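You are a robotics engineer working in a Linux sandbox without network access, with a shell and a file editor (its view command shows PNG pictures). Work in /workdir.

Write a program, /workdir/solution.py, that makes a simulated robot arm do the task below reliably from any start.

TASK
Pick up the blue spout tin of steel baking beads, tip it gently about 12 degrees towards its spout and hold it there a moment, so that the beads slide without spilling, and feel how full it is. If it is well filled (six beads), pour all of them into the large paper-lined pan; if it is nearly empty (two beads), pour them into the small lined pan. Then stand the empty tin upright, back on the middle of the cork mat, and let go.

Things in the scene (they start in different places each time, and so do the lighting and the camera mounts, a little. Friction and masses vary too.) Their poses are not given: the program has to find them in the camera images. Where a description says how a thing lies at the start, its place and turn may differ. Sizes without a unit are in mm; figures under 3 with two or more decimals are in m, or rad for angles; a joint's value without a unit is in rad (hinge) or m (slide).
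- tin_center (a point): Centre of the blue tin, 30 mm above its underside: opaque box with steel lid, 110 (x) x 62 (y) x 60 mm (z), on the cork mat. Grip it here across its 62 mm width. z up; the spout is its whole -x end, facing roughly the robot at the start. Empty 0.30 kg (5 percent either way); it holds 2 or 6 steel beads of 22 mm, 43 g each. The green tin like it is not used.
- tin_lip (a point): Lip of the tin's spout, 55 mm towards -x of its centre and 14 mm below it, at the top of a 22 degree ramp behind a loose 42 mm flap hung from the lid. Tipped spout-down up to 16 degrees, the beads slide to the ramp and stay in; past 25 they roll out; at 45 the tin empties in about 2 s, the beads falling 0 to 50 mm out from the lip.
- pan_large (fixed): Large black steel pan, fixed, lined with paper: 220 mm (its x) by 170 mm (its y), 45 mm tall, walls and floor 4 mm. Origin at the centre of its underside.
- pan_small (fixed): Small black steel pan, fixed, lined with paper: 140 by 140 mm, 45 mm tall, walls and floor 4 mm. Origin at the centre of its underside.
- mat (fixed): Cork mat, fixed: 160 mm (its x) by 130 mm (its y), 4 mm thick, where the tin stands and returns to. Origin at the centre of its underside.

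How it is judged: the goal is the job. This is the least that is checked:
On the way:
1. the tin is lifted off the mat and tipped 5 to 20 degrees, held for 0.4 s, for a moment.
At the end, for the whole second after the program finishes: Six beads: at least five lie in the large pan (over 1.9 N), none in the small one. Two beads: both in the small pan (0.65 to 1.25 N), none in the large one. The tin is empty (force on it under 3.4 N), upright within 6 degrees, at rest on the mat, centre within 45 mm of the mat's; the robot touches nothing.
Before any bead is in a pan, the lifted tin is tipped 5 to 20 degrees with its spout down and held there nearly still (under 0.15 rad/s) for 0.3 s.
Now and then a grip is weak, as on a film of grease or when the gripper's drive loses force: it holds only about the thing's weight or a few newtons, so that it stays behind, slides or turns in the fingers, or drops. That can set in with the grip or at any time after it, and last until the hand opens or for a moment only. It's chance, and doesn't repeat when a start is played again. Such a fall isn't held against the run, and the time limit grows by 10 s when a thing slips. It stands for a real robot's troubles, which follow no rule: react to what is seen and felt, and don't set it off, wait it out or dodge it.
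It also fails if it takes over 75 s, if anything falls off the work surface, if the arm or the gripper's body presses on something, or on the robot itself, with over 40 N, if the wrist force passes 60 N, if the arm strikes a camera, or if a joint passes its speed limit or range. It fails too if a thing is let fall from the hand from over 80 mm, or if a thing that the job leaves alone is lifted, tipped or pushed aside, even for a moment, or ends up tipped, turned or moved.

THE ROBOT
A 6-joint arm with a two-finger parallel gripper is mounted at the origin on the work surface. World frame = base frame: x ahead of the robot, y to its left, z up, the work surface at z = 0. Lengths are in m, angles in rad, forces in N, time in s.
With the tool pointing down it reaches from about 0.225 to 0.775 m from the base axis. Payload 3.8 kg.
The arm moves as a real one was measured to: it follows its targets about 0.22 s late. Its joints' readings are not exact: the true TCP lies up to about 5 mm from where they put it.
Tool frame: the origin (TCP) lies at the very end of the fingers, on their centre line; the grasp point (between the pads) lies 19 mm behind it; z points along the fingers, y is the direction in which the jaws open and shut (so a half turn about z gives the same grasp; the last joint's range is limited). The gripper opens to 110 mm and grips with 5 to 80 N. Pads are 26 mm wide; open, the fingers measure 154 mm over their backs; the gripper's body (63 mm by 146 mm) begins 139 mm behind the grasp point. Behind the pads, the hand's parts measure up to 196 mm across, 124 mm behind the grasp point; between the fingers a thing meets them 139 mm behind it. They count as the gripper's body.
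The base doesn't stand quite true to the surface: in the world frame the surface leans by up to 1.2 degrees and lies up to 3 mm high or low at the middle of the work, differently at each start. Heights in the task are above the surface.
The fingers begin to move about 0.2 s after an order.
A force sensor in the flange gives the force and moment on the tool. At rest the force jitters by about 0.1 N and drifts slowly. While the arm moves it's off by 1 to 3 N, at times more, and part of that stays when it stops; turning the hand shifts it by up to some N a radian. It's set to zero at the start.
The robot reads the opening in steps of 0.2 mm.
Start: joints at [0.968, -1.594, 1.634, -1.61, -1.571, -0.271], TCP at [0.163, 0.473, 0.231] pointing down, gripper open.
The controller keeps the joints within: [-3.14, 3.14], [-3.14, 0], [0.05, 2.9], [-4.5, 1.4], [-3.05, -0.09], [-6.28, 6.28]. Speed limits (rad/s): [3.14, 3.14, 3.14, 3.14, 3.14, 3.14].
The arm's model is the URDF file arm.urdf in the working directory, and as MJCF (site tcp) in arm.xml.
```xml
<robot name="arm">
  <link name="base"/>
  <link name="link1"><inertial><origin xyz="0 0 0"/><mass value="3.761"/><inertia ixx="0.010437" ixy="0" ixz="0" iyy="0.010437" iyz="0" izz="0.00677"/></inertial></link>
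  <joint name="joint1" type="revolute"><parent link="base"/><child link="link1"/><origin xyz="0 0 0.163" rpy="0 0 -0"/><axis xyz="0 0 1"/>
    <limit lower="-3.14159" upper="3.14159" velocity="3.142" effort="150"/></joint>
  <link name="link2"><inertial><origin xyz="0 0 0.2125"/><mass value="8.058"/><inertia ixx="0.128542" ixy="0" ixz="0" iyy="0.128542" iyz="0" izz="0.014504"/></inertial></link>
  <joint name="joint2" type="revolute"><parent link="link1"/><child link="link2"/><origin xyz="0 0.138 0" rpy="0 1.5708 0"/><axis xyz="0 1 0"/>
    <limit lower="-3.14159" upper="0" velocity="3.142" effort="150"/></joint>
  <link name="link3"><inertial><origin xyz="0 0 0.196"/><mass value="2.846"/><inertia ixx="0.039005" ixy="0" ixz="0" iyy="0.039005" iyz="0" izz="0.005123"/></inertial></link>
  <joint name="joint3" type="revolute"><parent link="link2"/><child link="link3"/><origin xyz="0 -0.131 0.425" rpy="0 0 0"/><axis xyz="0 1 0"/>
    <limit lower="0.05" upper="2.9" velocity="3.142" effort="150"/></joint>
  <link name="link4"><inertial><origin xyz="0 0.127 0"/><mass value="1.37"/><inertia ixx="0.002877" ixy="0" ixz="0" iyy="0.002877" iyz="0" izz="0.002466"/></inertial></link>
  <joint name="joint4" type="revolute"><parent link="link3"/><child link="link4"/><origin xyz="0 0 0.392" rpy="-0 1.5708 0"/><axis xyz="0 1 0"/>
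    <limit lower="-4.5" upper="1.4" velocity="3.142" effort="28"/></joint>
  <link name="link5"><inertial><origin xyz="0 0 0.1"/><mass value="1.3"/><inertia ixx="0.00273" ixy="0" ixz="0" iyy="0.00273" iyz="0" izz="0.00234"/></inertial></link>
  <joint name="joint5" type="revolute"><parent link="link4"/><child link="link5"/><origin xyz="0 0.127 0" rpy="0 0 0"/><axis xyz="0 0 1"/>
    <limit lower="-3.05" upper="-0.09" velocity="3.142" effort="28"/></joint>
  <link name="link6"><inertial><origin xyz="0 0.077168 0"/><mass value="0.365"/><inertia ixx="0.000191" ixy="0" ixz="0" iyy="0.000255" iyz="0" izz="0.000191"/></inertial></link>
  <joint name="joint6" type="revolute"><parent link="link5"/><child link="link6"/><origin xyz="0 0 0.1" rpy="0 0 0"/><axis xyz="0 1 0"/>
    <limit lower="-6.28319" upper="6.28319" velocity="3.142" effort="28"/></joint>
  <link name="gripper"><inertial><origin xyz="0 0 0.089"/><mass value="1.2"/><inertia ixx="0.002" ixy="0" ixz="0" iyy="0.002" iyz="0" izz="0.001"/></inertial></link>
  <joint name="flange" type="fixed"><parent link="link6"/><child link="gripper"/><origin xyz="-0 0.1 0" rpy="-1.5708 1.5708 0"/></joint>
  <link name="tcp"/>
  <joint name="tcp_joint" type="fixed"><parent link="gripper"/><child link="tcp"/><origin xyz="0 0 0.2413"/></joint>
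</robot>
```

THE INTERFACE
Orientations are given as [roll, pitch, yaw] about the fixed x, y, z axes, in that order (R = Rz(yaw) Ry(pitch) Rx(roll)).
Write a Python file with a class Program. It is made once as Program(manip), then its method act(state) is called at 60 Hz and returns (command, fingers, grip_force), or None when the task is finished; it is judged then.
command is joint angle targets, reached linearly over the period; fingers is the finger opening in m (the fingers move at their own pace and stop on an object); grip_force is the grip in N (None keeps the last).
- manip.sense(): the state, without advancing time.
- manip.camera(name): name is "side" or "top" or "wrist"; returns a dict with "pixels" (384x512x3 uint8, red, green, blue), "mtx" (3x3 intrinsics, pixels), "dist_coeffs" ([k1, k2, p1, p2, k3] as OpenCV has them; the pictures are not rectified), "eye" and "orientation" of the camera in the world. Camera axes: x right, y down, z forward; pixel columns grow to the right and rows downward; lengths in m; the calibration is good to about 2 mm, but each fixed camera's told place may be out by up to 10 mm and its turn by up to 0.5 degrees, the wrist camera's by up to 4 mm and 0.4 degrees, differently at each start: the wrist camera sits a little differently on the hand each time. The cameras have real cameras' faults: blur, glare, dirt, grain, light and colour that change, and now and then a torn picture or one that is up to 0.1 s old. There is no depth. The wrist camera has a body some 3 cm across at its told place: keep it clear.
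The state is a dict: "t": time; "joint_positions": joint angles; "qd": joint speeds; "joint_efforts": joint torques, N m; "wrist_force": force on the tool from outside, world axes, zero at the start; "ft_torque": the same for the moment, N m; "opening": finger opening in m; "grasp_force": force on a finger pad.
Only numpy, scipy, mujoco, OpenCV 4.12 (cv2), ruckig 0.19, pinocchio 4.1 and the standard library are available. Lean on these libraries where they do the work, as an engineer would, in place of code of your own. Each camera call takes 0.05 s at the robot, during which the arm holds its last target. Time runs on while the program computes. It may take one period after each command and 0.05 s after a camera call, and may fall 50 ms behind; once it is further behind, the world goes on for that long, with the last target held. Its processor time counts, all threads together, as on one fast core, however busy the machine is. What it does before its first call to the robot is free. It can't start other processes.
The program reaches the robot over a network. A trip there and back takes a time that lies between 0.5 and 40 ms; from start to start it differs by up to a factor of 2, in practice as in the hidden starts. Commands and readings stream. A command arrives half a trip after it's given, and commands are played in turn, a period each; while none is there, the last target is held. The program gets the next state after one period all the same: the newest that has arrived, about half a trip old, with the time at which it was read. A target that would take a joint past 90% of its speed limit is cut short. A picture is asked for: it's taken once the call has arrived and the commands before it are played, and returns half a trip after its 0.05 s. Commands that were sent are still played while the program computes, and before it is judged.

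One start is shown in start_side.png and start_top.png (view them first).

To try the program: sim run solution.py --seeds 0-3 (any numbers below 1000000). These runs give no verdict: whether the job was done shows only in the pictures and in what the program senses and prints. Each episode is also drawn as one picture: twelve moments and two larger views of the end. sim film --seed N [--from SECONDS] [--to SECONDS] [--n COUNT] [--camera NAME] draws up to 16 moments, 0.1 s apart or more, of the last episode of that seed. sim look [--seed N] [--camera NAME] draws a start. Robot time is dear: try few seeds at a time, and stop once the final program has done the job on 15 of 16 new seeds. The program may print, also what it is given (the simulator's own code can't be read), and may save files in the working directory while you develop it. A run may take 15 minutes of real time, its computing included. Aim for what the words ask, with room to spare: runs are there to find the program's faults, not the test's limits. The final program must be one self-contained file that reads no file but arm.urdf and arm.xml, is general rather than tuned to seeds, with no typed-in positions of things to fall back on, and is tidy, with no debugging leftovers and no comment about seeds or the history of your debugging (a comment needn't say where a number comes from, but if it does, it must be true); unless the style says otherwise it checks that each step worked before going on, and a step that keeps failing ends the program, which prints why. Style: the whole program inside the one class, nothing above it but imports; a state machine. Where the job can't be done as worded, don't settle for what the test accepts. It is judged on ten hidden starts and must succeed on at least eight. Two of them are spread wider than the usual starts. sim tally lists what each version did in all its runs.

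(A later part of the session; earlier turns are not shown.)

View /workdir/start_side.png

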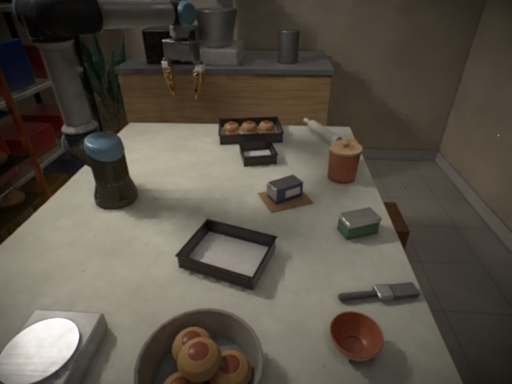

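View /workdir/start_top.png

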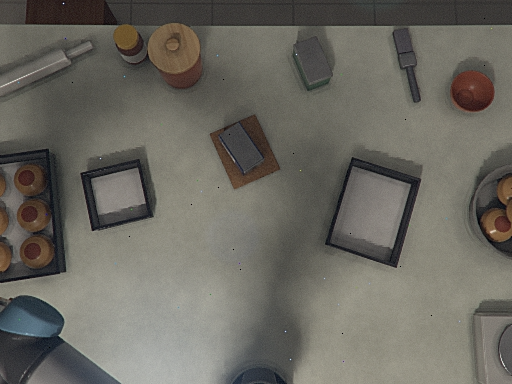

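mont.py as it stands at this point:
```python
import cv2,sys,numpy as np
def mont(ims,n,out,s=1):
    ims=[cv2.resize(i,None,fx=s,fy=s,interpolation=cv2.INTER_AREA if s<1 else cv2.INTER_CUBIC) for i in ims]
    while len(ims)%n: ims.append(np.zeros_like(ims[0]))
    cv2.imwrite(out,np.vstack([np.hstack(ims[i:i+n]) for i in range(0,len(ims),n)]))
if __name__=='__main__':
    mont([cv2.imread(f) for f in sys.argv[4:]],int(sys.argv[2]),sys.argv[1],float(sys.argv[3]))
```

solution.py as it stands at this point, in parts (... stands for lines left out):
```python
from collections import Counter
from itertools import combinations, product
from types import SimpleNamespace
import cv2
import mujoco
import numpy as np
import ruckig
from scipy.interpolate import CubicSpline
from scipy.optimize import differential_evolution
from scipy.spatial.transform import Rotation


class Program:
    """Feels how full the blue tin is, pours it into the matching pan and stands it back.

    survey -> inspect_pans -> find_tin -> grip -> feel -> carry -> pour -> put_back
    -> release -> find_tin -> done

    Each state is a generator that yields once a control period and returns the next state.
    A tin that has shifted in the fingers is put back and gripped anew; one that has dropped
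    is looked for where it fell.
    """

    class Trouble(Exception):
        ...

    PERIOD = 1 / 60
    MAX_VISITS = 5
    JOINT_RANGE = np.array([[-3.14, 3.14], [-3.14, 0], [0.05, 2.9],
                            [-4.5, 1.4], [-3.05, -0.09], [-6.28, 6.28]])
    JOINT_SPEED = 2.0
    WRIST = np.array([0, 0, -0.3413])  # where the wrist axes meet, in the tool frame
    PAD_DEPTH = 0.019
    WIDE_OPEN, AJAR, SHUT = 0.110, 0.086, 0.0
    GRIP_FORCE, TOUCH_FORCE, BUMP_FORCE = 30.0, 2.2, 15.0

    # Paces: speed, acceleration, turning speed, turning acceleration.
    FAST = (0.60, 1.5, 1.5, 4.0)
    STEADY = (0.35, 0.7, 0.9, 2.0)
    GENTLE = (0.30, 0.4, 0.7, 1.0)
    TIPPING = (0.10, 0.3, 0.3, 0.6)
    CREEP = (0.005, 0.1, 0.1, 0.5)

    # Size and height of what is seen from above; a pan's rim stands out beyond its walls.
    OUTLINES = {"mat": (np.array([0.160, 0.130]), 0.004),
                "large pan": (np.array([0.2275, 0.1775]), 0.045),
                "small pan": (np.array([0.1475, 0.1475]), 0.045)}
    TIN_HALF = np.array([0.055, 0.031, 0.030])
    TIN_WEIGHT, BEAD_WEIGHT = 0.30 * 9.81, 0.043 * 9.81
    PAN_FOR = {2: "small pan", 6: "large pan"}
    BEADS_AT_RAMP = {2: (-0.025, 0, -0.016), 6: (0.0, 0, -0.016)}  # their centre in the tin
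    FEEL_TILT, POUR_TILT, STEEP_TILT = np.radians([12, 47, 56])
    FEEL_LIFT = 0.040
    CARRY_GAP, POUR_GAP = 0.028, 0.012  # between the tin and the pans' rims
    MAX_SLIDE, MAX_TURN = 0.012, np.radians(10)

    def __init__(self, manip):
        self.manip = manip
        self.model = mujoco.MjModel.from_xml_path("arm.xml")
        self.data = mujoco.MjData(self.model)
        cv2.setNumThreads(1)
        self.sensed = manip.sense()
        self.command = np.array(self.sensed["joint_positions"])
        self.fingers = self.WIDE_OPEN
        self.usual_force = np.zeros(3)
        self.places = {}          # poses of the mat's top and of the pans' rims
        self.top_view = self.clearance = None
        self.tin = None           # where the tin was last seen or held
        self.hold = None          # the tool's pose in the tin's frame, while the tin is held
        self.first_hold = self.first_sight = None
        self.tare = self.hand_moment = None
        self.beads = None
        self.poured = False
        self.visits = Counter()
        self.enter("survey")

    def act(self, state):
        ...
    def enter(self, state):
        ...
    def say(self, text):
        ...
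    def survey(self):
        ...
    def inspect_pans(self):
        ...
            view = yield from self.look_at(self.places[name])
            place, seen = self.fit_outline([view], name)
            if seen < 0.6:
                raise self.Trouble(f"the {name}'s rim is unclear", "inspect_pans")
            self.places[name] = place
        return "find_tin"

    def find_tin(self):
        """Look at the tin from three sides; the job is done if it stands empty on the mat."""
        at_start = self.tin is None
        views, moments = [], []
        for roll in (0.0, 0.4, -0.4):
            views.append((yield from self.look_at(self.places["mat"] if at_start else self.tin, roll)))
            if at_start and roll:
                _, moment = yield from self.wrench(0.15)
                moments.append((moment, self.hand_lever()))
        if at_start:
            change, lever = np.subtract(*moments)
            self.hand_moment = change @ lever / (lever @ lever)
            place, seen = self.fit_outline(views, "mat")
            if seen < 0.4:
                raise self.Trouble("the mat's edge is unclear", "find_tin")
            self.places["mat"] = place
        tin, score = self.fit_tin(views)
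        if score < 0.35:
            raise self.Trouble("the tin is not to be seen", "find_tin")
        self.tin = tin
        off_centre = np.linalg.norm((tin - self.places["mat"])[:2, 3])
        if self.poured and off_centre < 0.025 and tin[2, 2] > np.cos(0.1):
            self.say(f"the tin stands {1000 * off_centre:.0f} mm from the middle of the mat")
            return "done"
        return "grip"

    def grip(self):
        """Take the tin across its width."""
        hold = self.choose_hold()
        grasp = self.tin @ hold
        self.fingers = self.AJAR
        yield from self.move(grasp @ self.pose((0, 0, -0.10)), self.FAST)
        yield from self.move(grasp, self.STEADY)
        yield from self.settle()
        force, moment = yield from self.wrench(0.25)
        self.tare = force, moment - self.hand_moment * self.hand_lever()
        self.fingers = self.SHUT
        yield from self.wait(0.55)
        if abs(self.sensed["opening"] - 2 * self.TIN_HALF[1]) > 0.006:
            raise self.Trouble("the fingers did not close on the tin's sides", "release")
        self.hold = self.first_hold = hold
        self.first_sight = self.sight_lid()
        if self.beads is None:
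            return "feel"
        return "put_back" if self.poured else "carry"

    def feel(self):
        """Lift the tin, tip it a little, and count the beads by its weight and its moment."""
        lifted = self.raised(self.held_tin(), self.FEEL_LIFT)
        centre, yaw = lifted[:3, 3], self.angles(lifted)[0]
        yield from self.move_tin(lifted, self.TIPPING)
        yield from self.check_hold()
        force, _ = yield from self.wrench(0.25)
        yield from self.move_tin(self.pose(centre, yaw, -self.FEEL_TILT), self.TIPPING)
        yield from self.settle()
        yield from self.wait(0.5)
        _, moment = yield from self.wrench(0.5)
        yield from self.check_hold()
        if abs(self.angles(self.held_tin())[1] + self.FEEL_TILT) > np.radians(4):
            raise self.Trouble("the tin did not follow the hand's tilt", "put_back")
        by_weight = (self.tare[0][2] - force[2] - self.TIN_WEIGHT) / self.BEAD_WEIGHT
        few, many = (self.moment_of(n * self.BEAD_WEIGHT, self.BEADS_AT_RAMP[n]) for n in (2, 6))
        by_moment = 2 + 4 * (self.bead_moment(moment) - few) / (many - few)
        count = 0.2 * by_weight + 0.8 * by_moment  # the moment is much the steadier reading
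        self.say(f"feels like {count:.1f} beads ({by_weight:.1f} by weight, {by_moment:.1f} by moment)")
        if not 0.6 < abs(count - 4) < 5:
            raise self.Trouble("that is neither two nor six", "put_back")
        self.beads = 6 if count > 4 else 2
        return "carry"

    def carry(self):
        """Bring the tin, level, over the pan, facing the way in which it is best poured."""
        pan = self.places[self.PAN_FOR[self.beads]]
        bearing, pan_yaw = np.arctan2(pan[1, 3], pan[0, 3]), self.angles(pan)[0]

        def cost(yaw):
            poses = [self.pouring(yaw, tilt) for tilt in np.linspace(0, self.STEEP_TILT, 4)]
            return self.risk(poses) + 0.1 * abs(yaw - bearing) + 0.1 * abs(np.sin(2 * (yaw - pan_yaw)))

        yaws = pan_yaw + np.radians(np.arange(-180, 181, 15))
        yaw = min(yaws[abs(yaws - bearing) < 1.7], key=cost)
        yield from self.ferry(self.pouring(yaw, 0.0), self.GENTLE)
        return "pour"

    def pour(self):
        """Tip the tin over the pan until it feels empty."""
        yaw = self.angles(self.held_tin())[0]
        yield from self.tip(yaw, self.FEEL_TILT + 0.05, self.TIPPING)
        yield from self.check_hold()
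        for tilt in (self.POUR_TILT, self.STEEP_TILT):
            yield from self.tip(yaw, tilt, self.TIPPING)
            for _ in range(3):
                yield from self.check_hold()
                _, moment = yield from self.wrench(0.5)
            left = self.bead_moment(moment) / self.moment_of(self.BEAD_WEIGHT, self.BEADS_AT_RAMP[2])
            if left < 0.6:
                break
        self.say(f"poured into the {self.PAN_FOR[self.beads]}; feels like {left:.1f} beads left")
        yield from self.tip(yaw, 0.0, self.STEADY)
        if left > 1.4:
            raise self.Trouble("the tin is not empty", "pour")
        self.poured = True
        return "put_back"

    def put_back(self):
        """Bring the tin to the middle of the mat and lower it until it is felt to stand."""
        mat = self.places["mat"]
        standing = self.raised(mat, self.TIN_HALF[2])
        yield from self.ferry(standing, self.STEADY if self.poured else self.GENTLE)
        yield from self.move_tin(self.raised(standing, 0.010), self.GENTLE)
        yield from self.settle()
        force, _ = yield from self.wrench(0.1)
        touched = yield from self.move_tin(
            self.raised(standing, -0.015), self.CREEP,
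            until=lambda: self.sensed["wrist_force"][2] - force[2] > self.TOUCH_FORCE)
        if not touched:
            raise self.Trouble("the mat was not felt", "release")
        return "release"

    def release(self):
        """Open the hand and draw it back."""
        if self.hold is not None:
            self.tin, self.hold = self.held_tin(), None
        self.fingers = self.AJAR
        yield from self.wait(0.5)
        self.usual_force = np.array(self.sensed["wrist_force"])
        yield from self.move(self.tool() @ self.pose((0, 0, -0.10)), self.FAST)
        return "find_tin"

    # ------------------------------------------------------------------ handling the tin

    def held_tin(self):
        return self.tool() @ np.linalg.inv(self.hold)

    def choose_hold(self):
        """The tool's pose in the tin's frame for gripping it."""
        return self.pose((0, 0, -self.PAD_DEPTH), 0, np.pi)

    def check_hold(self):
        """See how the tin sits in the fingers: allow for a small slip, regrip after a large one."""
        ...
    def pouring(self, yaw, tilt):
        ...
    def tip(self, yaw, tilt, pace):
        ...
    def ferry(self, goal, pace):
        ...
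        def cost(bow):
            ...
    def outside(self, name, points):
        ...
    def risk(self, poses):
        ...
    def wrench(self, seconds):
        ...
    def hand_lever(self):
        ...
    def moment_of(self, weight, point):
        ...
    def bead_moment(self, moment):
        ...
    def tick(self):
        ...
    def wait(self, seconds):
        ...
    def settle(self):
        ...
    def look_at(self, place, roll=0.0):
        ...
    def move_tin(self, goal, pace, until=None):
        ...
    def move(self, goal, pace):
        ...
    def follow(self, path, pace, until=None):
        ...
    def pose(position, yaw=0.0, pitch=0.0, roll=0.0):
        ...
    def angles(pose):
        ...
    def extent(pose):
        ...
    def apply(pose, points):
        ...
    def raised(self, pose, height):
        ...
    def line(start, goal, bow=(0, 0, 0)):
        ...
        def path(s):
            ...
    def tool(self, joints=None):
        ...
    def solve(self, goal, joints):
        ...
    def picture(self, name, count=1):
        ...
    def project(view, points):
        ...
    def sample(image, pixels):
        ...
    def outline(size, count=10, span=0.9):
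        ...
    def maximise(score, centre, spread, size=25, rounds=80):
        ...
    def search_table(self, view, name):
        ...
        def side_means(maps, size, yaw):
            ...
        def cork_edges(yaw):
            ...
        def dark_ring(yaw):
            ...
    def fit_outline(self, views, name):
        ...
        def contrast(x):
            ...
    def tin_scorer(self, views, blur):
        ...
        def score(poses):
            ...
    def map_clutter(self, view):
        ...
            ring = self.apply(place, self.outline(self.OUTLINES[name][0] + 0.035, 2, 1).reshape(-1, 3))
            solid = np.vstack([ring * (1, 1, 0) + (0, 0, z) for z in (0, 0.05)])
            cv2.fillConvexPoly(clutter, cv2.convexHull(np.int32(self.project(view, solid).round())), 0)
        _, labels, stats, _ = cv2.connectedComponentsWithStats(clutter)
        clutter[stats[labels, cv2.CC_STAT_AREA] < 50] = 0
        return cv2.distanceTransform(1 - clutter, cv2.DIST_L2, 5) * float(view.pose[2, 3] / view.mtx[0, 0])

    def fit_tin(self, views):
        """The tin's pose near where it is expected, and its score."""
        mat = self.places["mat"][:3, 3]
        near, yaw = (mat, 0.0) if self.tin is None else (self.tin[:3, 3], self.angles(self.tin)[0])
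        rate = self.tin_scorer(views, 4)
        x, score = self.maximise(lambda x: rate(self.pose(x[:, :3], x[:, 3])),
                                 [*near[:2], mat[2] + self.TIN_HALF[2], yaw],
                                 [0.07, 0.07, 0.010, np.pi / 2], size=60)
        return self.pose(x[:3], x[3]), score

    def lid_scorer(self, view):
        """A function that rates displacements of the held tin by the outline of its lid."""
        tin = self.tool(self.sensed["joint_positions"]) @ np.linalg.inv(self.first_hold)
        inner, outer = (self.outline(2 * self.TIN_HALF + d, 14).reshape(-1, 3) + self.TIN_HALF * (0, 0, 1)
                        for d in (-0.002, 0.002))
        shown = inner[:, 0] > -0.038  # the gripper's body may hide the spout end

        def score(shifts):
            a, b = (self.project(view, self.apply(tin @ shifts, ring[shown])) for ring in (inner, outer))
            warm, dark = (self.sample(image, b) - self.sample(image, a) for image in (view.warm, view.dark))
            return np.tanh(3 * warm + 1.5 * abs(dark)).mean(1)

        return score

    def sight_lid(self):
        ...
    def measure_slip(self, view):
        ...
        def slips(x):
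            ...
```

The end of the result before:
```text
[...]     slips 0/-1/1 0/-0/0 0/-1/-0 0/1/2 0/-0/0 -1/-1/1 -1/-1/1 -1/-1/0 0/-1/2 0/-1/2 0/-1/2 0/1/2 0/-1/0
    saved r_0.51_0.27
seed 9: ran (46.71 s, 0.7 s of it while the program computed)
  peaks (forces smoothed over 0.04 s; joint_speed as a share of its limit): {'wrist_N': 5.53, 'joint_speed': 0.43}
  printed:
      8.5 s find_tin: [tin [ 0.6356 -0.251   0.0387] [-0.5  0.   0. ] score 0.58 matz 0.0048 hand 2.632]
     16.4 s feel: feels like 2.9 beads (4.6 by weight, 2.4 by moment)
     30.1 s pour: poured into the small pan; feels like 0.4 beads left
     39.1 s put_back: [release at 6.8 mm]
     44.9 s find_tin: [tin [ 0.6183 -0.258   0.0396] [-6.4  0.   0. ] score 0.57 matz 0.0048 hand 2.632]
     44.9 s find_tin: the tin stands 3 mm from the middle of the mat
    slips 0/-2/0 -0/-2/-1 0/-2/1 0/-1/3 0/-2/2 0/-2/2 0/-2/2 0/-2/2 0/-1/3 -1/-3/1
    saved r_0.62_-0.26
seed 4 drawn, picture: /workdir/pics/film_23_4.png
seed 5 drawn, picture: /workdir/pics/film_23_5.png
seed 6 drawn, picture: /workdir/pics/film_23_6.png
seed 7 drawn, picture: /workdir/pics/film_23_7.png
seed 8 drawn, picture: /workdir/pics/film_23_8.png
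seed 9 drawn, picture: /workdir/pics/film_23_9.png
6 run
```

```bash
cd /workdir; cat > ana3.py <<'E'
import pickle,glob,numpy as np,cv2,os
from itertools import *
from mont import mont
from solution import Program
np.set_printoptions(precision=3,suppress=True,linewidth=170,sign=' ')
class M:
    def camera(s,n):return s.p
    def sense(s):return dict(t=0,joint_positions=np.array([0.968, -1.594, 1.634, -1.61, -1.571, -0.271]))
m=M();s=Program(m)
def draw(v,T,k=3,w=80):
    im=np.clip(np.exp(v.log)-8,0,255);im=np.uint8(np.clip(im*min(2,140/im.mean()),0,255))[...,::-1]
    im=cv2.resize(im,None,fx=k,fy=k,interpolation=cv2.INTER_CUBIC);C=np.array(list(product((-1,1),repeat=3)));p=(s.project(v,s.apply(T,C*s.TIN_HALF))+.5)*k-.5
    for i,j in combinations(range(8),2):
        if (C[i]!=C[j]).sum()==1:cv2.line(im,np.int32(p[i].round()),np.int32(p[j].round()),(0,255,0))
    return cv2.getRectSubPix(im,(2*w*k,2*w*k),tuple(map(float,p.mean(0).round()+.5)))
if __name__=='__main__':
  ims=[]
  for f in sorted(glob.glob('data/r_*')):
    d=pickle.load(open(f,'rb'));L=d['log'];print(f)
    still=[abs(a['joint_positions']-c).max()<.0015 for _,a,c in L];i=0;ref=None
    for k,g in groupby(range(len(L)),lambda i:(still[i],L[i][1]['opening']>.07)):
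        g=list(g)
        if not k[0] or L[g[0]][0] in('survey','inspect_pans','find_tin') or len(g)<4:continue
        st=L[g[0]][0];n=len(g);g=g[max(0,n-35):max(n-5,3)];T=s.tool(L[g[-1]][1]['joint_positions']);W=np.mean([np.r_[L[i][1]['wrist_force'],L[i][1]['ft_torque']] for i in g],0)
        if ref is None:ref=W
        W=W-ref;print('  %8s n=%3d tilt %5.1f Fz %6.2f My %6.3f'%(st,n,np.degrees(np.arcsin(-T[2,0])),W[2],W[3:]@T[:3,1]),W[3:]@T[:3,[0,2]])
    e=[e for e in d['ev'] if e[0]=='tin'][0];ims+=[draw(v,e[4][0]) for v in e[1]]
  mont(ims[:12],3,'m1.png')
E
python3 ana3.py
```

View /workdir/m1.png

```text
data/r_0.44_0.29.pkl
      grip n= 37 tilt   0.0 Fz   0.00 My  0.000 [ 0.  0.]
      grip n= 20 tilt  -0.0 Fz  -0.13 My -0.014 [-0.139 -0.016]
      feel n= 24 tilt  -0.1 Fz  -5.92 My  0.033 [-0.049  0.004]
      feel n= 71 tilt  11.9 Fz  -5.39 My  0.982 [-0.021  0.039]
     carry n= 10 tilt  -0.0 Fz  -5.84 My -0.003 [-0.063 -0.   ]
     carry n=  9 tilt  -0.1 Fz  -5.88 My  0.012 [ 0.007  0.014]
      pour n= 13 tilt  14.8 Fz  -4.89 My  1.276 [ 0.024  0.065]
      pour n=101 tilt  46.9 Fz  -3.35 My  2.991 [ 0.133  0.164]
  put_back n=  7 tilt   0.0 Fz  -3.50 My -0.015 [-0.006 -0.016]
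  put_back n=  8 tilt  -0.0 Fz  -3.15 My -0.022 [-0.015  0.015]
  put_back n= 19 tilt  -0.0 Fz  -2.84 My -0.033 [-0.038 -0.009]
   release n=  7 tilt  -0.0 Fz  -0.18 My -0.140 [ 0.144 -0.008]
   release n=  9 tilt   0.0 Fz   1.67 My -0.001 [ 0.29  -0.019]
   release n= 15 tilt  -0.0 Fz   0.34 My  0.011 [ 0.003  0.012]
data/r_0.48_0.33.pkl
      grip n= 37 tilt   0.0 Fz   0.00 My  0.000 [ 0.  0.]
      grip n= 20 tilt  -0.0 Fz  -0.63 My  0.013 [-0.539  0.004]
      feel n= 25 tilt  -0.1 Fz  -6.18 My  0.051 [ 0.001 -0.01 ]
      feel n= 72 tilt  11.9 Fz  -5.62 My  0.911 [-0.016  0.035]
     carry n= 11 tilt  -0.1 Fz  -6.36 My  0.014 [ 0.011  0.011]
     carry n= 10 tilt  -0.1 Fz  -6.03 My  0.009 [ 0.114  0.093]
      pour n= 13 tilt  14.7 Fz  -5.09 My  1.115 [ 0.1    0.156]
      pour n=100 tilt  46.9 Fz   0.85 My  2.513 [ 0.046  0.241]
  put_back n=  6 tilt  -0.0 Fz  -3.84 My  0.014 [ 0.127  0.112]
  put_back n=  9 tilt  -0.0 Fz  -3.82 My  0.016 [-0.025 -0.057]
  put_back n= 19 tilt  -0.0 Fz  -3.70 My  0.004 [-0.015 -0.019]
   release n= 18 tilt  -0.0 Fz   3.01 My  1.004 [-0.211 -0.048]
   release n= 15 tilt  -0.0 Fz  -1.09 My  0.014 [-0.006 -0.027]
data/r_0.51_0.27.pkl
      grip n= 35 tilt  -0.0 Fz   0.00 My  0.000 [ 0.  0.]
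      grip n= 21 tilt  -0.0 Fz   0.19 My -0.012 [-0.025 -0.006]
      feel n= 23 tilt  -0.1 Fz  -4.55 My  0.049 [ 0.003 -0.019]
      feel n= 70 tilt  11.9 Fz  -5.89 My  0.810 [ 0.008 -0.007]
     carry n=  8 tilt  -0.0 Fz  -4.37 My  0.011 [ 0.006 -0.013]
     carry n= 10 tilt   0.0 Fz  -4.45 My  0.020 [-0.015  0.08 ]
      pour n= 10 tilt  14.8 Fz  -6.14 My  1.018 [-0.011  0.101]
      pour n=101 tilt  47.0 Fz  -9.31 My  2.679 [-0.013  0.11 ]
      pour n= 97 tilt  56.0 Fz -10.48 My  3.021 [-0.008  0.114]
  put_back n=  6 tilt   0.1 Fz  -3.30 My  0.031 [-0.01   0.082]
  put_back n=  7 tilt  -0.0 Fz  -3.01 My  0.001 [ 0.001  0.003]
  put_back n= 19 tilt  -0.0 Fz  -3.12 My  0.007 [-0. -0.]
   release n= 17 tilt  -0.0 Fz   3.20 My  0.812 [ 0.017  0.01 ]
   release n= 16 tilt  -0.0 Fz   0.07 My -0.006 [ 0.001 -0.004]
data/r_0.54_0.02.pkl
      grip n= 37 tilt  -0.0 Fz   0.00 My  0.000 [ 0.  0.]
      grip n= 20 tilt   0.0 Fz  -0.15 My -0.080 [-0.167  0.001]
      feel n= 24 tilt  -0.0 Fz  -4.39 My  0.042 [ 0.014  0.004]
      feel n= 69 tilt  11.9 Fz  -4.80 My  0.839 [ 0.035 -0.034]
     carry n=  9 tilt  -0.0 Fz  -4.42 My  0.008 [ 0.039  0.011]
     carry n=  9 tilt  -0.0 Fz  -3.87 My -0.035 [-0.074 -0.038]
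      pour n= 10 tilt  14.8 Fz  -5.04 My  0.960 [-0.061 -0.076]
      pour n= 99 tilt  46.9 Fz  -6.74 My  2.669 [-0.092 -0.151]
  put_back n=  6 tilt  -0.0 Fz  -3.64 My -0.023 [-0.057 -0.029]
  put_back n=  8 tilt  -0.0 Fz  -2.91 My  0.010 [ 0.01  -0.025]
  put_back n= 18 tilt  -0.0 Fz  -3.15 My -0.010 [-0.011 -0.012]
   release n= 18 tilt  -0.0 Fz   3.72 My  0.940 [-0.277 -0.004]
   release n= 15 tilt  -0.0 Fz  -0.11 My -0.013 [-0.017 -0.01 ]
data/r_0.54_0.03.pkl
      grip n= 37 tilt  -0.0 Fz   0.00 My  0.000 [ 0.  0.]
      grip n= 20 tilt   0.0 Fz   0.86 My  0.108 [-0.304  0.005]
      feel n= 23 tilt  -0.0 Fz  -4.28 My  0.002 [ 0.015  0.   ]
      feel n= 69 tilt  12.0 Fz  -3.59 My  0.767 [ 0.027 -0.001]
     carry n=  9 tilt   0.0 Fz  -4.40 My -0.052 [ 0.016  0.009]
     carry n=  9 tilt  -0.0 Fz  -3.94 My -0.055 [-0.013 -0.005]
      pour n=  9 tilt  14.8 Fz  -3.36 My  0.953 [-0.009 -0.016]
      pour n=100 tilt  47.0 Fz  -2.20 My  2.614 [-0.003 -0.037]
  put_back n=  7 tilt   0.1 Fz  -2.45 My -0.017 [-0.    -0.007]
  put_back n=  8 tilt  -0.0 Fz  -3.43 My -0.019 [ 0.02   0.006]
  put_back n= 20 tilt  -0.0 Fz  -2.77 My -0.024 [ 0.017 -0.002]
   release n= 18 tilt  -0.0 Fz   4.98 My  0.944 [-0.664  0.008]
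   release n= 15 tilt  -0.0 Fz   0.34 My -0.003 [ 0.009 -0.002]
data/r_0.62_-0.26.pkl
      grip n= 37 tilt  -0.0 Fz   0.00 My  0.000 [ 0.  0.]
      grip n= 21 tilt   0.0 Fz   0.43 My  0.044 [-0.205 -0.007]
      feel n= 24 tilt  -0.1 Fz  -4.87 My  0.061 [-0.001  0.01 ]
      feel n= 70 tilt  11.9 Fz  -4.26 My  0.800 [-0.003 -0.002]
     carry n=  9 tilt  -0.0 Fz  -3.95 My  0.004 [ 0.009 -0.003]
     carry n= 11 tilt   0.0 Fz  -4.27 My  0.019 [-0.035 -0.117]
      pour n= 10 tilt  14.8 Fz  -4.14 My  1.016 [-0.069 -0.117]
      pour n= 98 tilt  47.0 Fz  -3.78 My  2.660 [-0.127 -0.078]
  put_back n=  8 tilt   0.1 Fz  -3.98 My  0.046 [-0.054 -0.12 ]
  put_back n= 10 tilt  -0.0 Fz  -3.45 My  0.006 [ 0.009  0.012]
  put_back n= 20 tilt  -0.0 Fz  -3.09 My  0.011 [ 0.015  0.002]
   release n= 18 tilt  -0.0 Fz   2.68 My  0.918 [-0.345 -0.002]
   release n= 16 tilt  -0.0 Fz  -0.18 My  0.006 [-0.001 -0.001]
data/r_0.64_-0.25.pkl
      grip n= 37 tilt  -0.0 Fz   0.00 My  0.000 [ 0.  0.]
      grip n= 21 tilt   0.0 Fz   0.23 My  0.023 [-0.212 -0.008]
      feel n= 24 tilt  -0.1 Fz  -5.95 My  0.030 [-0.031  0.013]
      feel n= 71 tilt  11.9 Fz  -5.19 My  0.947 [-0.009  0.029]
     carry n= 11 tilt  -0.1 Fz  -5.89 My  0.008 [-0.026  0.015]
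     carry n= 10 tilt   0.0 Fz  -5.16 My -0.140 [ 0.026  0.057]
      pour n= 10 tilt  14.8 Fz  -5.08 My  0.999 [ 0.037  0.062]
      pour n= 96 tilt  47.0 Fz  -2.38 My  2.520 [ 0.056  0.067]
  put_back n=  7 tilt   0.0 Fz  -3.29 My -0.138 [ 0.009  0.053]
  put_back n=  9 tilt  -0.0 Fz  -3.18 My  0.027 [-0.011  0.004]
  put_back n= 20 tilt  -0.0 Fz  -2.84 My  0.034 [ 0.002  0.001]
   release n= 18 tilt  -0.0 Fz   2.60 My  0.695 [-0.133 -0.016]
   release n= 16 tilt  -0.0 Fz  -0.11 My  0.032 [ 0.005  0.   ]
```

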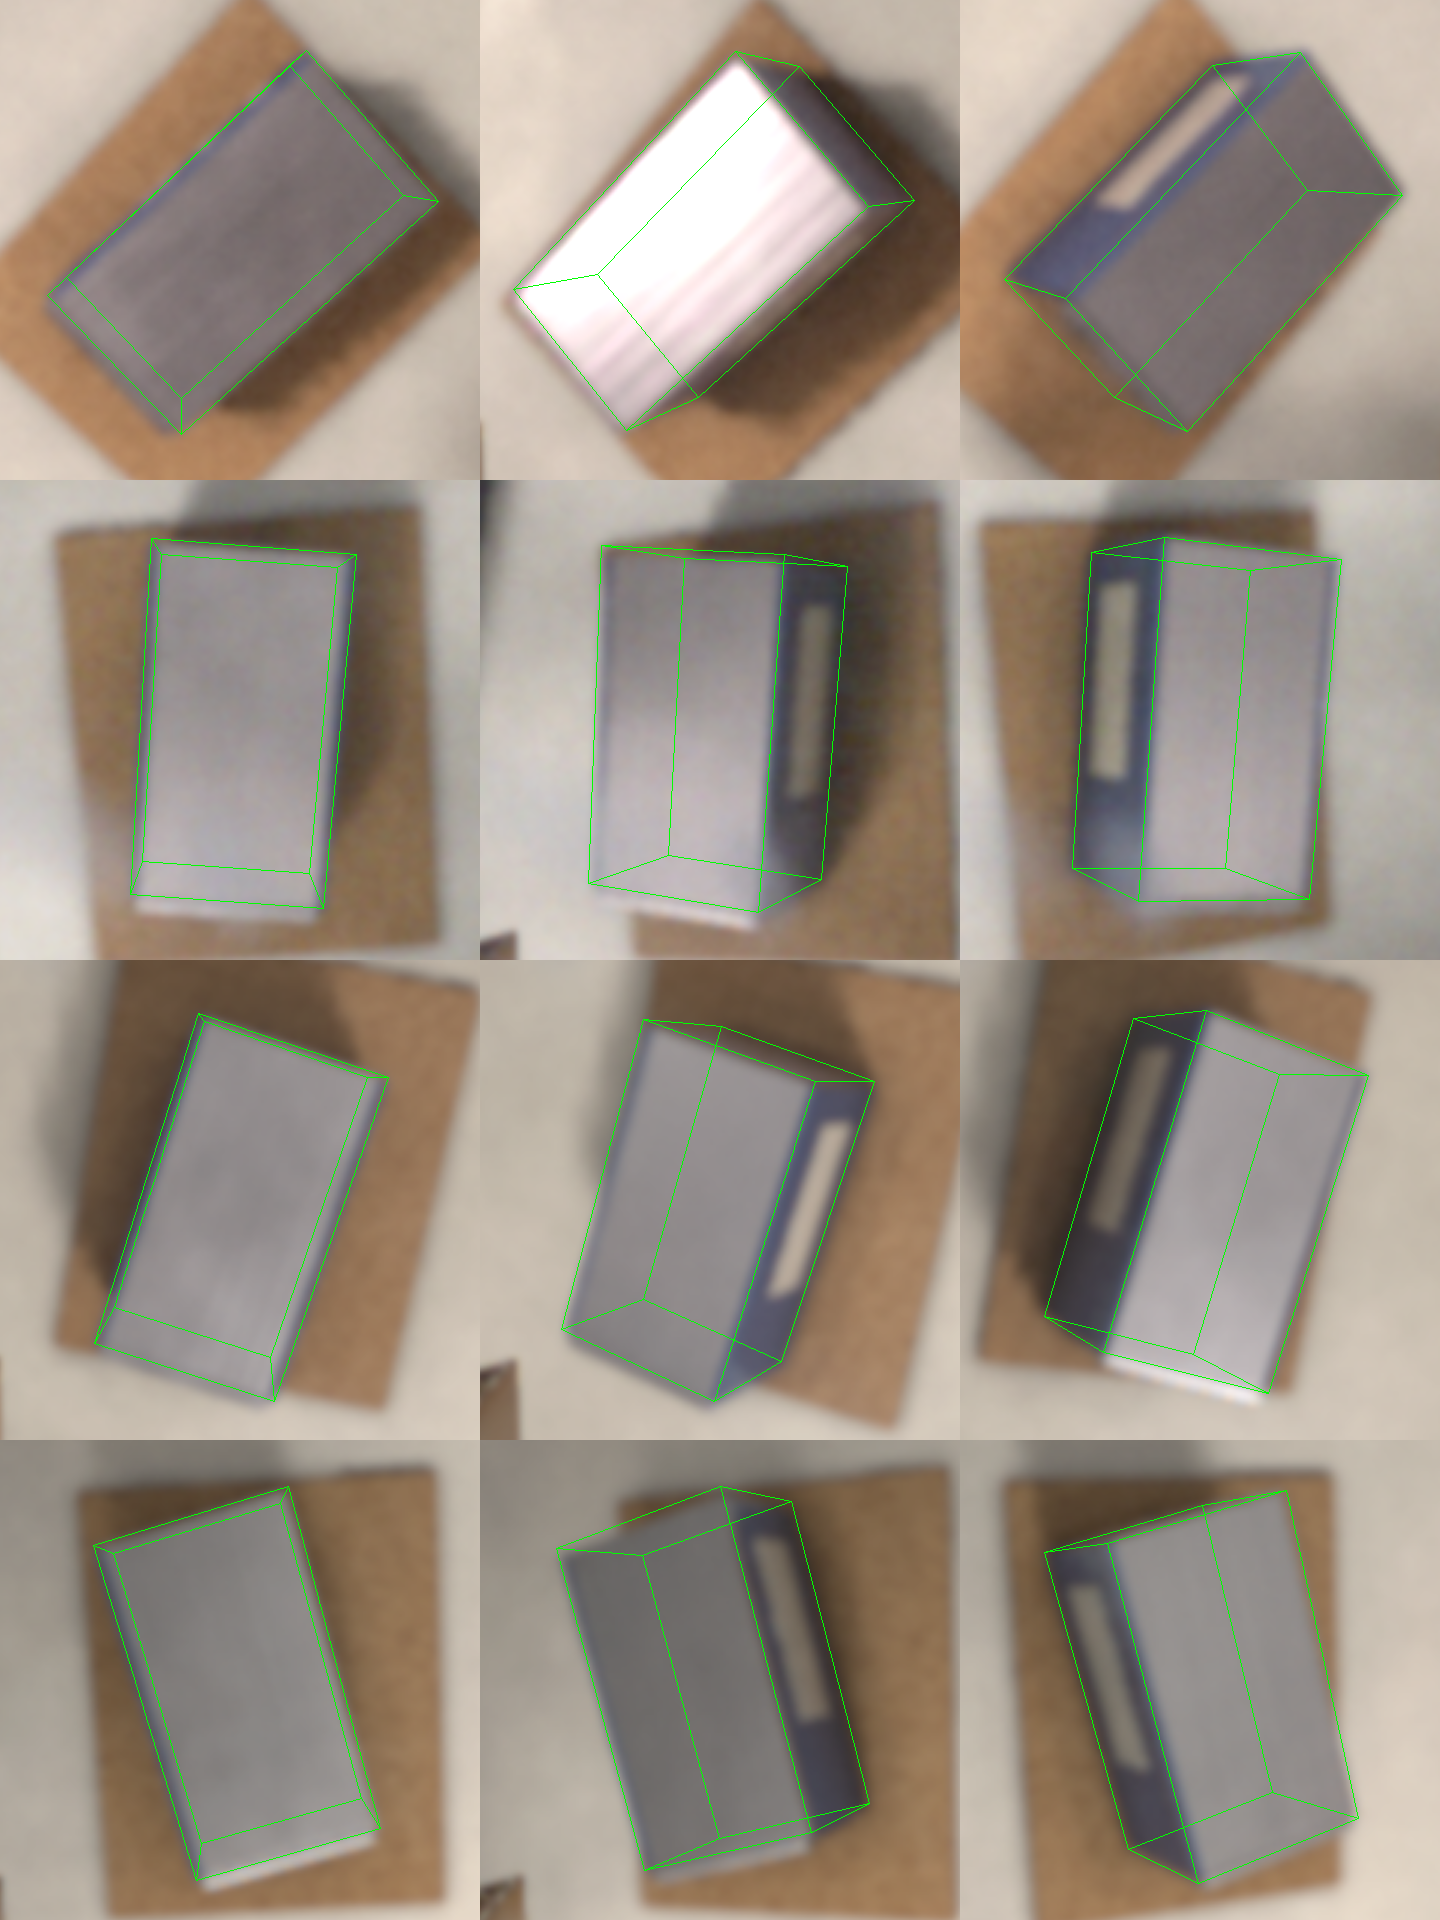

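```bash
cd /workdir; cat > edit.py <<'E'
import re
def load():
    global s; s=open('solution.py').read()
def method(name,text):
    global s
    m=re.search(r'    def %s\(.*?(?=\n    (?:def |@static|# -----)|\Z)'%name,s,re.S);assert m,name
    s=s[:m.start()]+text.strip('\n')+'\n'+s[m.end():]
def rep(a,b):
    global s
    assert s.count(a)==1,(s.count(a),a);s=s.replace(a,b)
def save():
    open('solution.py','w').write(s);open('dev.py','w').write(s+open('dev_tail.txt').read());compile(s,'s','exec')
E
cat > e1.py <<'E'
from edit import *
load()
method('find_tin','''
    def find_tin(self):
        """Look at the tin from three sides; the job is done if it stands empty on the mat."""
        target = self.places["mat"] if self.tin is None else self.tin
        side = 0.4 if self.tool()[1, 3] < target[1, 3] else -0.4
        views = []
        for roll in (side, 0.0, -side):
            views.append((yield from self.look_at(target, roll)))
        if self.tin is None:
            place, seen = self.fit_outline(views, "mat")
            if seen < 0.4:
                raise self.Trouble("the mat's edge is unclear", "find_tin")
            self.places["mat"] = place
        tin, score = self.fit_tin(views)
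        if score < 0.33:
            raise self.Trouble("the tin is not to be seen", "find_tin")
        if tin[2, 2] < np.cos(1.15):
            raise self.Trouble("the tin has fallen over and cannot be gripped upright", "failed")
        self.tin = tin
        if self.poured and self.off_mat(tin) < 0.02 and tin[2, 2] > np.cos(0.1):
            self.say(f"the tin stands {1000 * self.off_mat(tin):.0f} mm from the middle of the mat")
            return "done"
        return "rehearse" if self.hand_moment is None else "grip"

    def rehearse(self):
        """Tip the empty hand above the tin, to learn the moment that the hand itself makes."""
        hold = self.choose_hold()
        readings = []
        for tilt in (2 * self.FEEL_TILT, 0.0):
            above = self.raised(self.tin, self.STANDOFF) @ self.pose((0, 0, 0), 0, -tilt)
            yield from self.move(above @ hold, self.FAST)
            yield from self.settle()
            _, moment = yield from self.wrench(0.3)
            readings.append((moment, self.hand_lever()))
        change, lever = np.subtract(*readings)
        self.hand_moment = change @ lever / (lever @ lever)
        return "grip"
''')
method('grip','''
    def grip(self):
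        """Take the tin across its width."""
        hold = self.choose_hold()
        grasp = self.tin @ hold
        self.fingers = self.AJAR
        yield from self.move(grasp @ self.pose((0, 0, -self.STANDOFF)), self.FAST)
        if self.off_mat(self.tin) > 0.05 and self.near_pan(self.tin):
            yield from self.move(grasp @ self.pose((0, 0, -0.045)), self.STEADY)
            yield from self.move(grasp, self.WARY)
        yield from self.move(grasp, self.STEADY)
        yield from self.settle()
        self.force_zero, moment = yield from self.wrench(0.3)
        self.moment_zero = moment - self.hand_moment * self.hand_lever()
        self.fingers = self.SHUT
        yield from self.wait(0.55)
        if abs(self.sensed["opening"] - 2 * self.TIN_HALF[1]) > 0.006:
            raise self.Trouble("the fingers did not close on the tin's sides", "release")
        self.hold = self.first_hold = hold
        self.first_sight = self.sight_lid()
        if self.poured or (self.beads is None and self.off_mat(self.tin) > 0.05):
            return "put_back"
        return "feel" if self.beads is None else "carry"
''')
method('feel','''
    def feel(self):
        """Lift the tin, tip it a little, and count the beads by its weight and its moment."""
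        lifted = self.raised(self.held_tin(), self.FEEL_LIFT)
        yield from self.move_tin(lifted, self.TIPPING)
        yield from self.check_hold()
        force, _ = yield from self.wrench(0.25)
        tipped = self.pose(lifted[:3, 3], self.angles(lifted)[0], -self.FEEL_TILT)
        yield from self.move_tin(tipped, self.TIPPING)
        yield from self.settle()
        yield from self.wait(0.4)
        _, moment = yield from self.wrench(0.6)
        yield from self.check_hold()
        if abs(self.angles(self.held_tin())[1] + self.FEEL_TILT) > np.radians(4):
            raise self.Trouble("the tin did not follow the hand's tilt", "put_back")
        tipped_excess = np.array([self.excess_moment(moment, n) for n in (2, 6)])
        yield from self.hoist(self.GENTLE)
        _, moment = yield from self.wrench(0.3)
        level_excess = np.array([self.excess_moment(moment, n) for n in (2, 6)])
        weight = self.force_zero[2] - force[2] - self.REVERSAL_FORCE
        counts = [(weight - self.TIN_WEIGHT) / self.BEAD_WEIGHT]
        for over_two, over_six in (tipped_excess, tipped_excess - level_excess):
            counts.append(2 + 4 * over_two / (over_two - over_six))
        count = np.mean(counts)
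        self.say("feels like {:.1f} beads ({:.1f} by weight, {:.1f} by the moment, {:.1f} by its change)"
                 .format(count, *counts))
        if not 0.6 < abs(count - 4) < 5:
            raise self.Trouble("that is neither two nor six", "put_back")
        self.beads = 6 if count > 4 else 2
        return "carry"
''')
method('pour','''
    def pour(self):
        """Tip the tin over the pan until it feels empty."""
        yaw = self.angles(self.held_tin())[0]
        _, moment = yield from self.wrench(0.25)
        drift = self.excess_moment(moment, self.beads)
        yield from self.tip(yaw, self.FEEL_TILT, self.TIPPING)
        yield from self.check_hold()
        for tilt in (self.POUR_TILT, self.STEEP_TILT):
            yield from self.tip(yaw, tilt, self.TIPPING)
            for _ in range(3):
                yield from self.check_hold()
                _, moment = yield from self.wrench(0.5)
            over_none, over_two = (self.excess_moment(moment, n) - drift for n in (0, 2))
            left = 2 * over_none / (over_none - over_two)
            if left < 0.5:
                break
        self.say(f"poured into the {self.PAN_FOR[self.beads]}; feels like {left:.1f} beads left")
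        self.poured = left < 1.5
        yield from self.tip(yaw, 0.0, self.STEADY)
        if not self.poured:
            raise self.Trouble("the tin is not empty", "pour")
        return "put_back"
''')
method('put_back','''
    def put_back(self):
        """Bring the tin to the middle of the mat and lower it until it is felt to stand."""
        mat = spot = self.places["mat"]
        if self.poured or self.off_mat(self.held_tin()) > 0.05:
            yield from self.ferry(mat, self.STEADY if self.poured else self.GENTLE)
        else:
            spot = self.held_tin()
        yield from self.move_tin(self.upright(spot, mat[2, 3] + 0.010), self.GENTLE)
        yield from self.settle()
        force, _ = yield from self.wrench(0.1)
        touched = yield from self.move_tin(
            self.upright(spot, mat[2, 3] - 0.012), self.CREEP,
            until=lambda: self.sensed["wrist_force"][2] - force[2] > self.TOUCH_FORCE)
        if not touched:
            raise self.Trouble("the mat was not felt", "release")
        return "release"
''')
method('release','''
    def release(self):
        """Open the hand and draw it back."""
        if self.hold is not None:
            self.tin = self.tool(self.sensed["joint_positions"]) @ np.linalg.inv(self.hold)
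            self.hold = None
        self.fingers = self.AJAR
        yield from self.wait(0.45)
        self.usual_force = np.array(self.sensed["wrist_force"])
        yield from self.move(self.tool() @ self.pose((0, 0, -self.STANDOFF)), self.FAST)
        return "find_tin"
''')
method('choose_hold','''
    def off_mat(self, tin):
        return np.linalg.norm((tin - self.places["mat"])[:2, 3])

    def near_pan(self, tin, margin=0.08):
        return any(self.outside(name, tin[:3, 3]) < margin for name in self.PAN_FOR.values())

    def choose_hold(self):
        """The tool's pose in the tin's frame: as central as the pans' walls and the table allow."""
        across = self.AJAR / 2 + np.linspace(0, 0.022, 4)
        fingers = np.array(list(product((-0.013, 0, 0.013), np.r_[across, -across], (0, -0.02, -0.04))))
        for up, along in sorted(product((0, 0.012, 0.024, 0.036), (0, 0.015, -0.015, 0.03, -0.03)),
                                key=np.linalg.norm):
            hold = self.pose((along, 0, up - self.PAD_DEPTH), 0, np.pi)
            points = self.apply(self.tin @ hold, fingers)
            blocked = points[:, 2] < self.places["mat"][2, 3] + 0.005
            for name in self.PAN_FOR.values():
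                at_wall = abs(self.outside(name, points) + 0.004) < 0.008
                blocked |= at_wall & (points[:, 2] < self.places[name][2, 3] + 0.003)
            if not blocked.any():
                return hold
        return self.pose((0, 0, self.TIN_HALF[2] - 0.010), 0, np.pi)

    def upright(self, spot, height):
        """The tin over a spot, its lowest edge at `height`, as level as a modest hand tilt makes it."""
        turned = self.angles(self.pose((0, 0, 0), 0, np.pi) @ np.linalg.inv(self.hold))[1]
        pitch = turned - np.clip(turned, -0.45, 0.45)
        centre = height + self.TIN_HALF @ (abs(np.sin(pitch)), 0, np.cos(pitch))
        return self.pose((*spot[:2, 3], centre), self.angles(spot)[0], pitch)

    def carry_height(self):
        return max(self.places[name][2, 3] for name in self.PAN_FOR.values()) + self.CARRY_GAP

    def hoist(self, pace):
        """Raise the tin above the pans' rims and level it."""
        tin, height = self.held_tin(), self.carry_height()
        if tin[2, 2] < np.cos(0.3):
            lowest = tin[2, 3] - abs(tin[2, :3]) @ self.TIN_HALF
            yield from self.move_tin(self.raised(tin, height - lowest), pace)
        yield from self.move_tin(self.upright(tin, height), pace)
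        yield from self.check_hold()
''')
method('ferry','''
    def ferry(self, spot, pace):
        """Take the tin over a spot, on a path bowed towards the robot round what is in the way."""
        yield from self.hoist(pace)
        start, goal = (self.upright(pose, self.carry_height()) for pose in (self.held_tin(), spot))
        inward = -(start + goal)[:3, 3] * (1, 1, 0)
        inward /= np.linalg.norm(inward)

        def cost(bow):
            poses = list(map(self.line(start, goal, bow * inward), np.linspace(0, 1, 15)))
            over_pans = np.mean([self.near_pan(pose, 0.04) for pose in poses])
            return self.risk(poses) + 0.5 * over_pans + 0.4 * bow

        path = self.line(start, goal, min(np.linspace(0, 0.25, 6), key=cost) * inward)
        yield from self.move_tin(start, pace)
        yield from self.follow(lambda s: path(s) @ self.hold, pace)
        yield from self.check_hold()
''')
method('fit_tin','''
    def fit_tin(self, views):
        """The tin's pose and its score: standing on the mat or, once handled, lying as it fell."""
        mat = self.places["mat"]
        near, yaw = (mat, 0.0) if self.tin is None else (self.tin, self.angles(self.tin)[0])
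        standing = mat[2, 3] + self.TIN_HALF[2]
        rate = self.tin_scorer(views, 4)

        def search(centre, spread, **effort):
            x, score = self.maximise(lambda x: rate(self.pose(x[:, :3], *x[:, 3:].T)),
                                     [*near[:2, 3], *centre], spread, **effort)
            return self.pose(x[:3], *x[3:]), score

        tin, score = search([standing, yaw], [0.08, 0.08, 0.012, np.pi / 2], size=60)
        if self.tin is None or (self.off_mat(tin) < 0.05 and score > 0.45):
            tin[2, 3] = standing
            return tin, score
        leaning = search([standing + 0.02, yaw, 0, 0], [0.1, 0.1, 0.03, np.pi / 2, 1.6, 1.7], size=60, rounds=200)
        return leaning if leaning[1] > score + 0.03 else (tin, score)
''')
method('moment_of','''
    def excess_moment(self, moment, beads):
        """A measured moment about the tipping axis, less that of the hand and a tin of `beads`."""
        tin, wrist = self.held_tin(), self.apply(self.tool(), self.WRIST)
        levers = self.apply(tin, np.array([(0, 0, 0), self.BEADS_AT_RAMP[beads]])) - wrist
        load = np.cross((self.TIN_WEIGHT, beads * self.BEAD_WEIGHT) @ levers, (0, 0, -1))
        return (moment - self.moment_zero - self.hand_moment * self.hand_lever() - load) @ tin[:3, 1]
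''')
method('bead_moment','@@');rep('@@\n\n','')
rep('''BEADS_AT_RAMP = {2: (-0.025, 0, -0.016), 6: (0.0, 0, -0.016)}  # their centre in the tin''','''BEADS_AT_RAMP = {0: (0, 0, 0), 2: (-0.025, 0, -0.016), 6: (0, 0, -0.016)}  # their centre''')
rep('''    CREEP =''','''    WARY = (0.018, 0.2, 0.1, 0.5)
    CREEP =''')
rep('''    PAD_DEPTH = 0.019
''','''    PAD_DEPTH, STANDOFF = 0.019, 0.13
''')
rep('0.110, 0.086, 0.0','0.110, 0.084, 0.0')
rep('''30.0, 2.2, 15.0
''','''30.0, 2.2, 15.0
    REVERSAL_FORCE = 0.6  # a load reads about this much heavier after rising than after sinking
''')
rep('self.tare = self.hand_moment = None','self.force_zero = self.moment_zero = self.hand_moment = None')
rep('''find_tin -> grip -> feel -> carry -> pour -> put_back
    -> release''','''find_tin -> rehearse -> grip -> feel -> carry -> pour
    -> put_back -> release''')
save()
E
python3 e1.py && sim run dev.py --seeds 5
```

```text
seed 5: stopped at 8.97 s: the program stopped with an error, or used up its computing time (8.97 s, 0.16 s of it while the program computed)
  peaks (forces smoothed over 0.04 s; joint_speed as a share of its limit): {'wrist_N': 2.16, 'joint_speed': 0.44}
  printed:
    Traceback (most recent call last):
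      File "/workdir/dev.py", line 779, in act
        r=super().act(st);s.log.append((s.state,st,s.command))
      File "/workdir/dev.py", line 85, in act
        next(self.steps)
        ~~~~^^^^^^^^^^^^
      File "/workdir/dev.py", line 144, in find_tin
        tin, score = self.fit_tin(views)
                     ~~~~~~~~~~~~^^^^^^^
      File "/workdir/dev.py", line 771, in fit_tin
        s.say(f'[tin {np.round(r[0][:3,3],4)} {np.round(np.degrees(s.angles(r[0])),1)} score {r[1]:.2f} matz {s.places["mat"][2,3]:.4f} hand {s.hand_moment:.3f}]');return r
                                                                                                                                             ^^^^^^^^^^^^^^^^^^^
    TypeError: unsupported format string passed to NoneType.__format__
seed 5 drawn, picture: /workdir/pics/film_24_5.png
1 run
```

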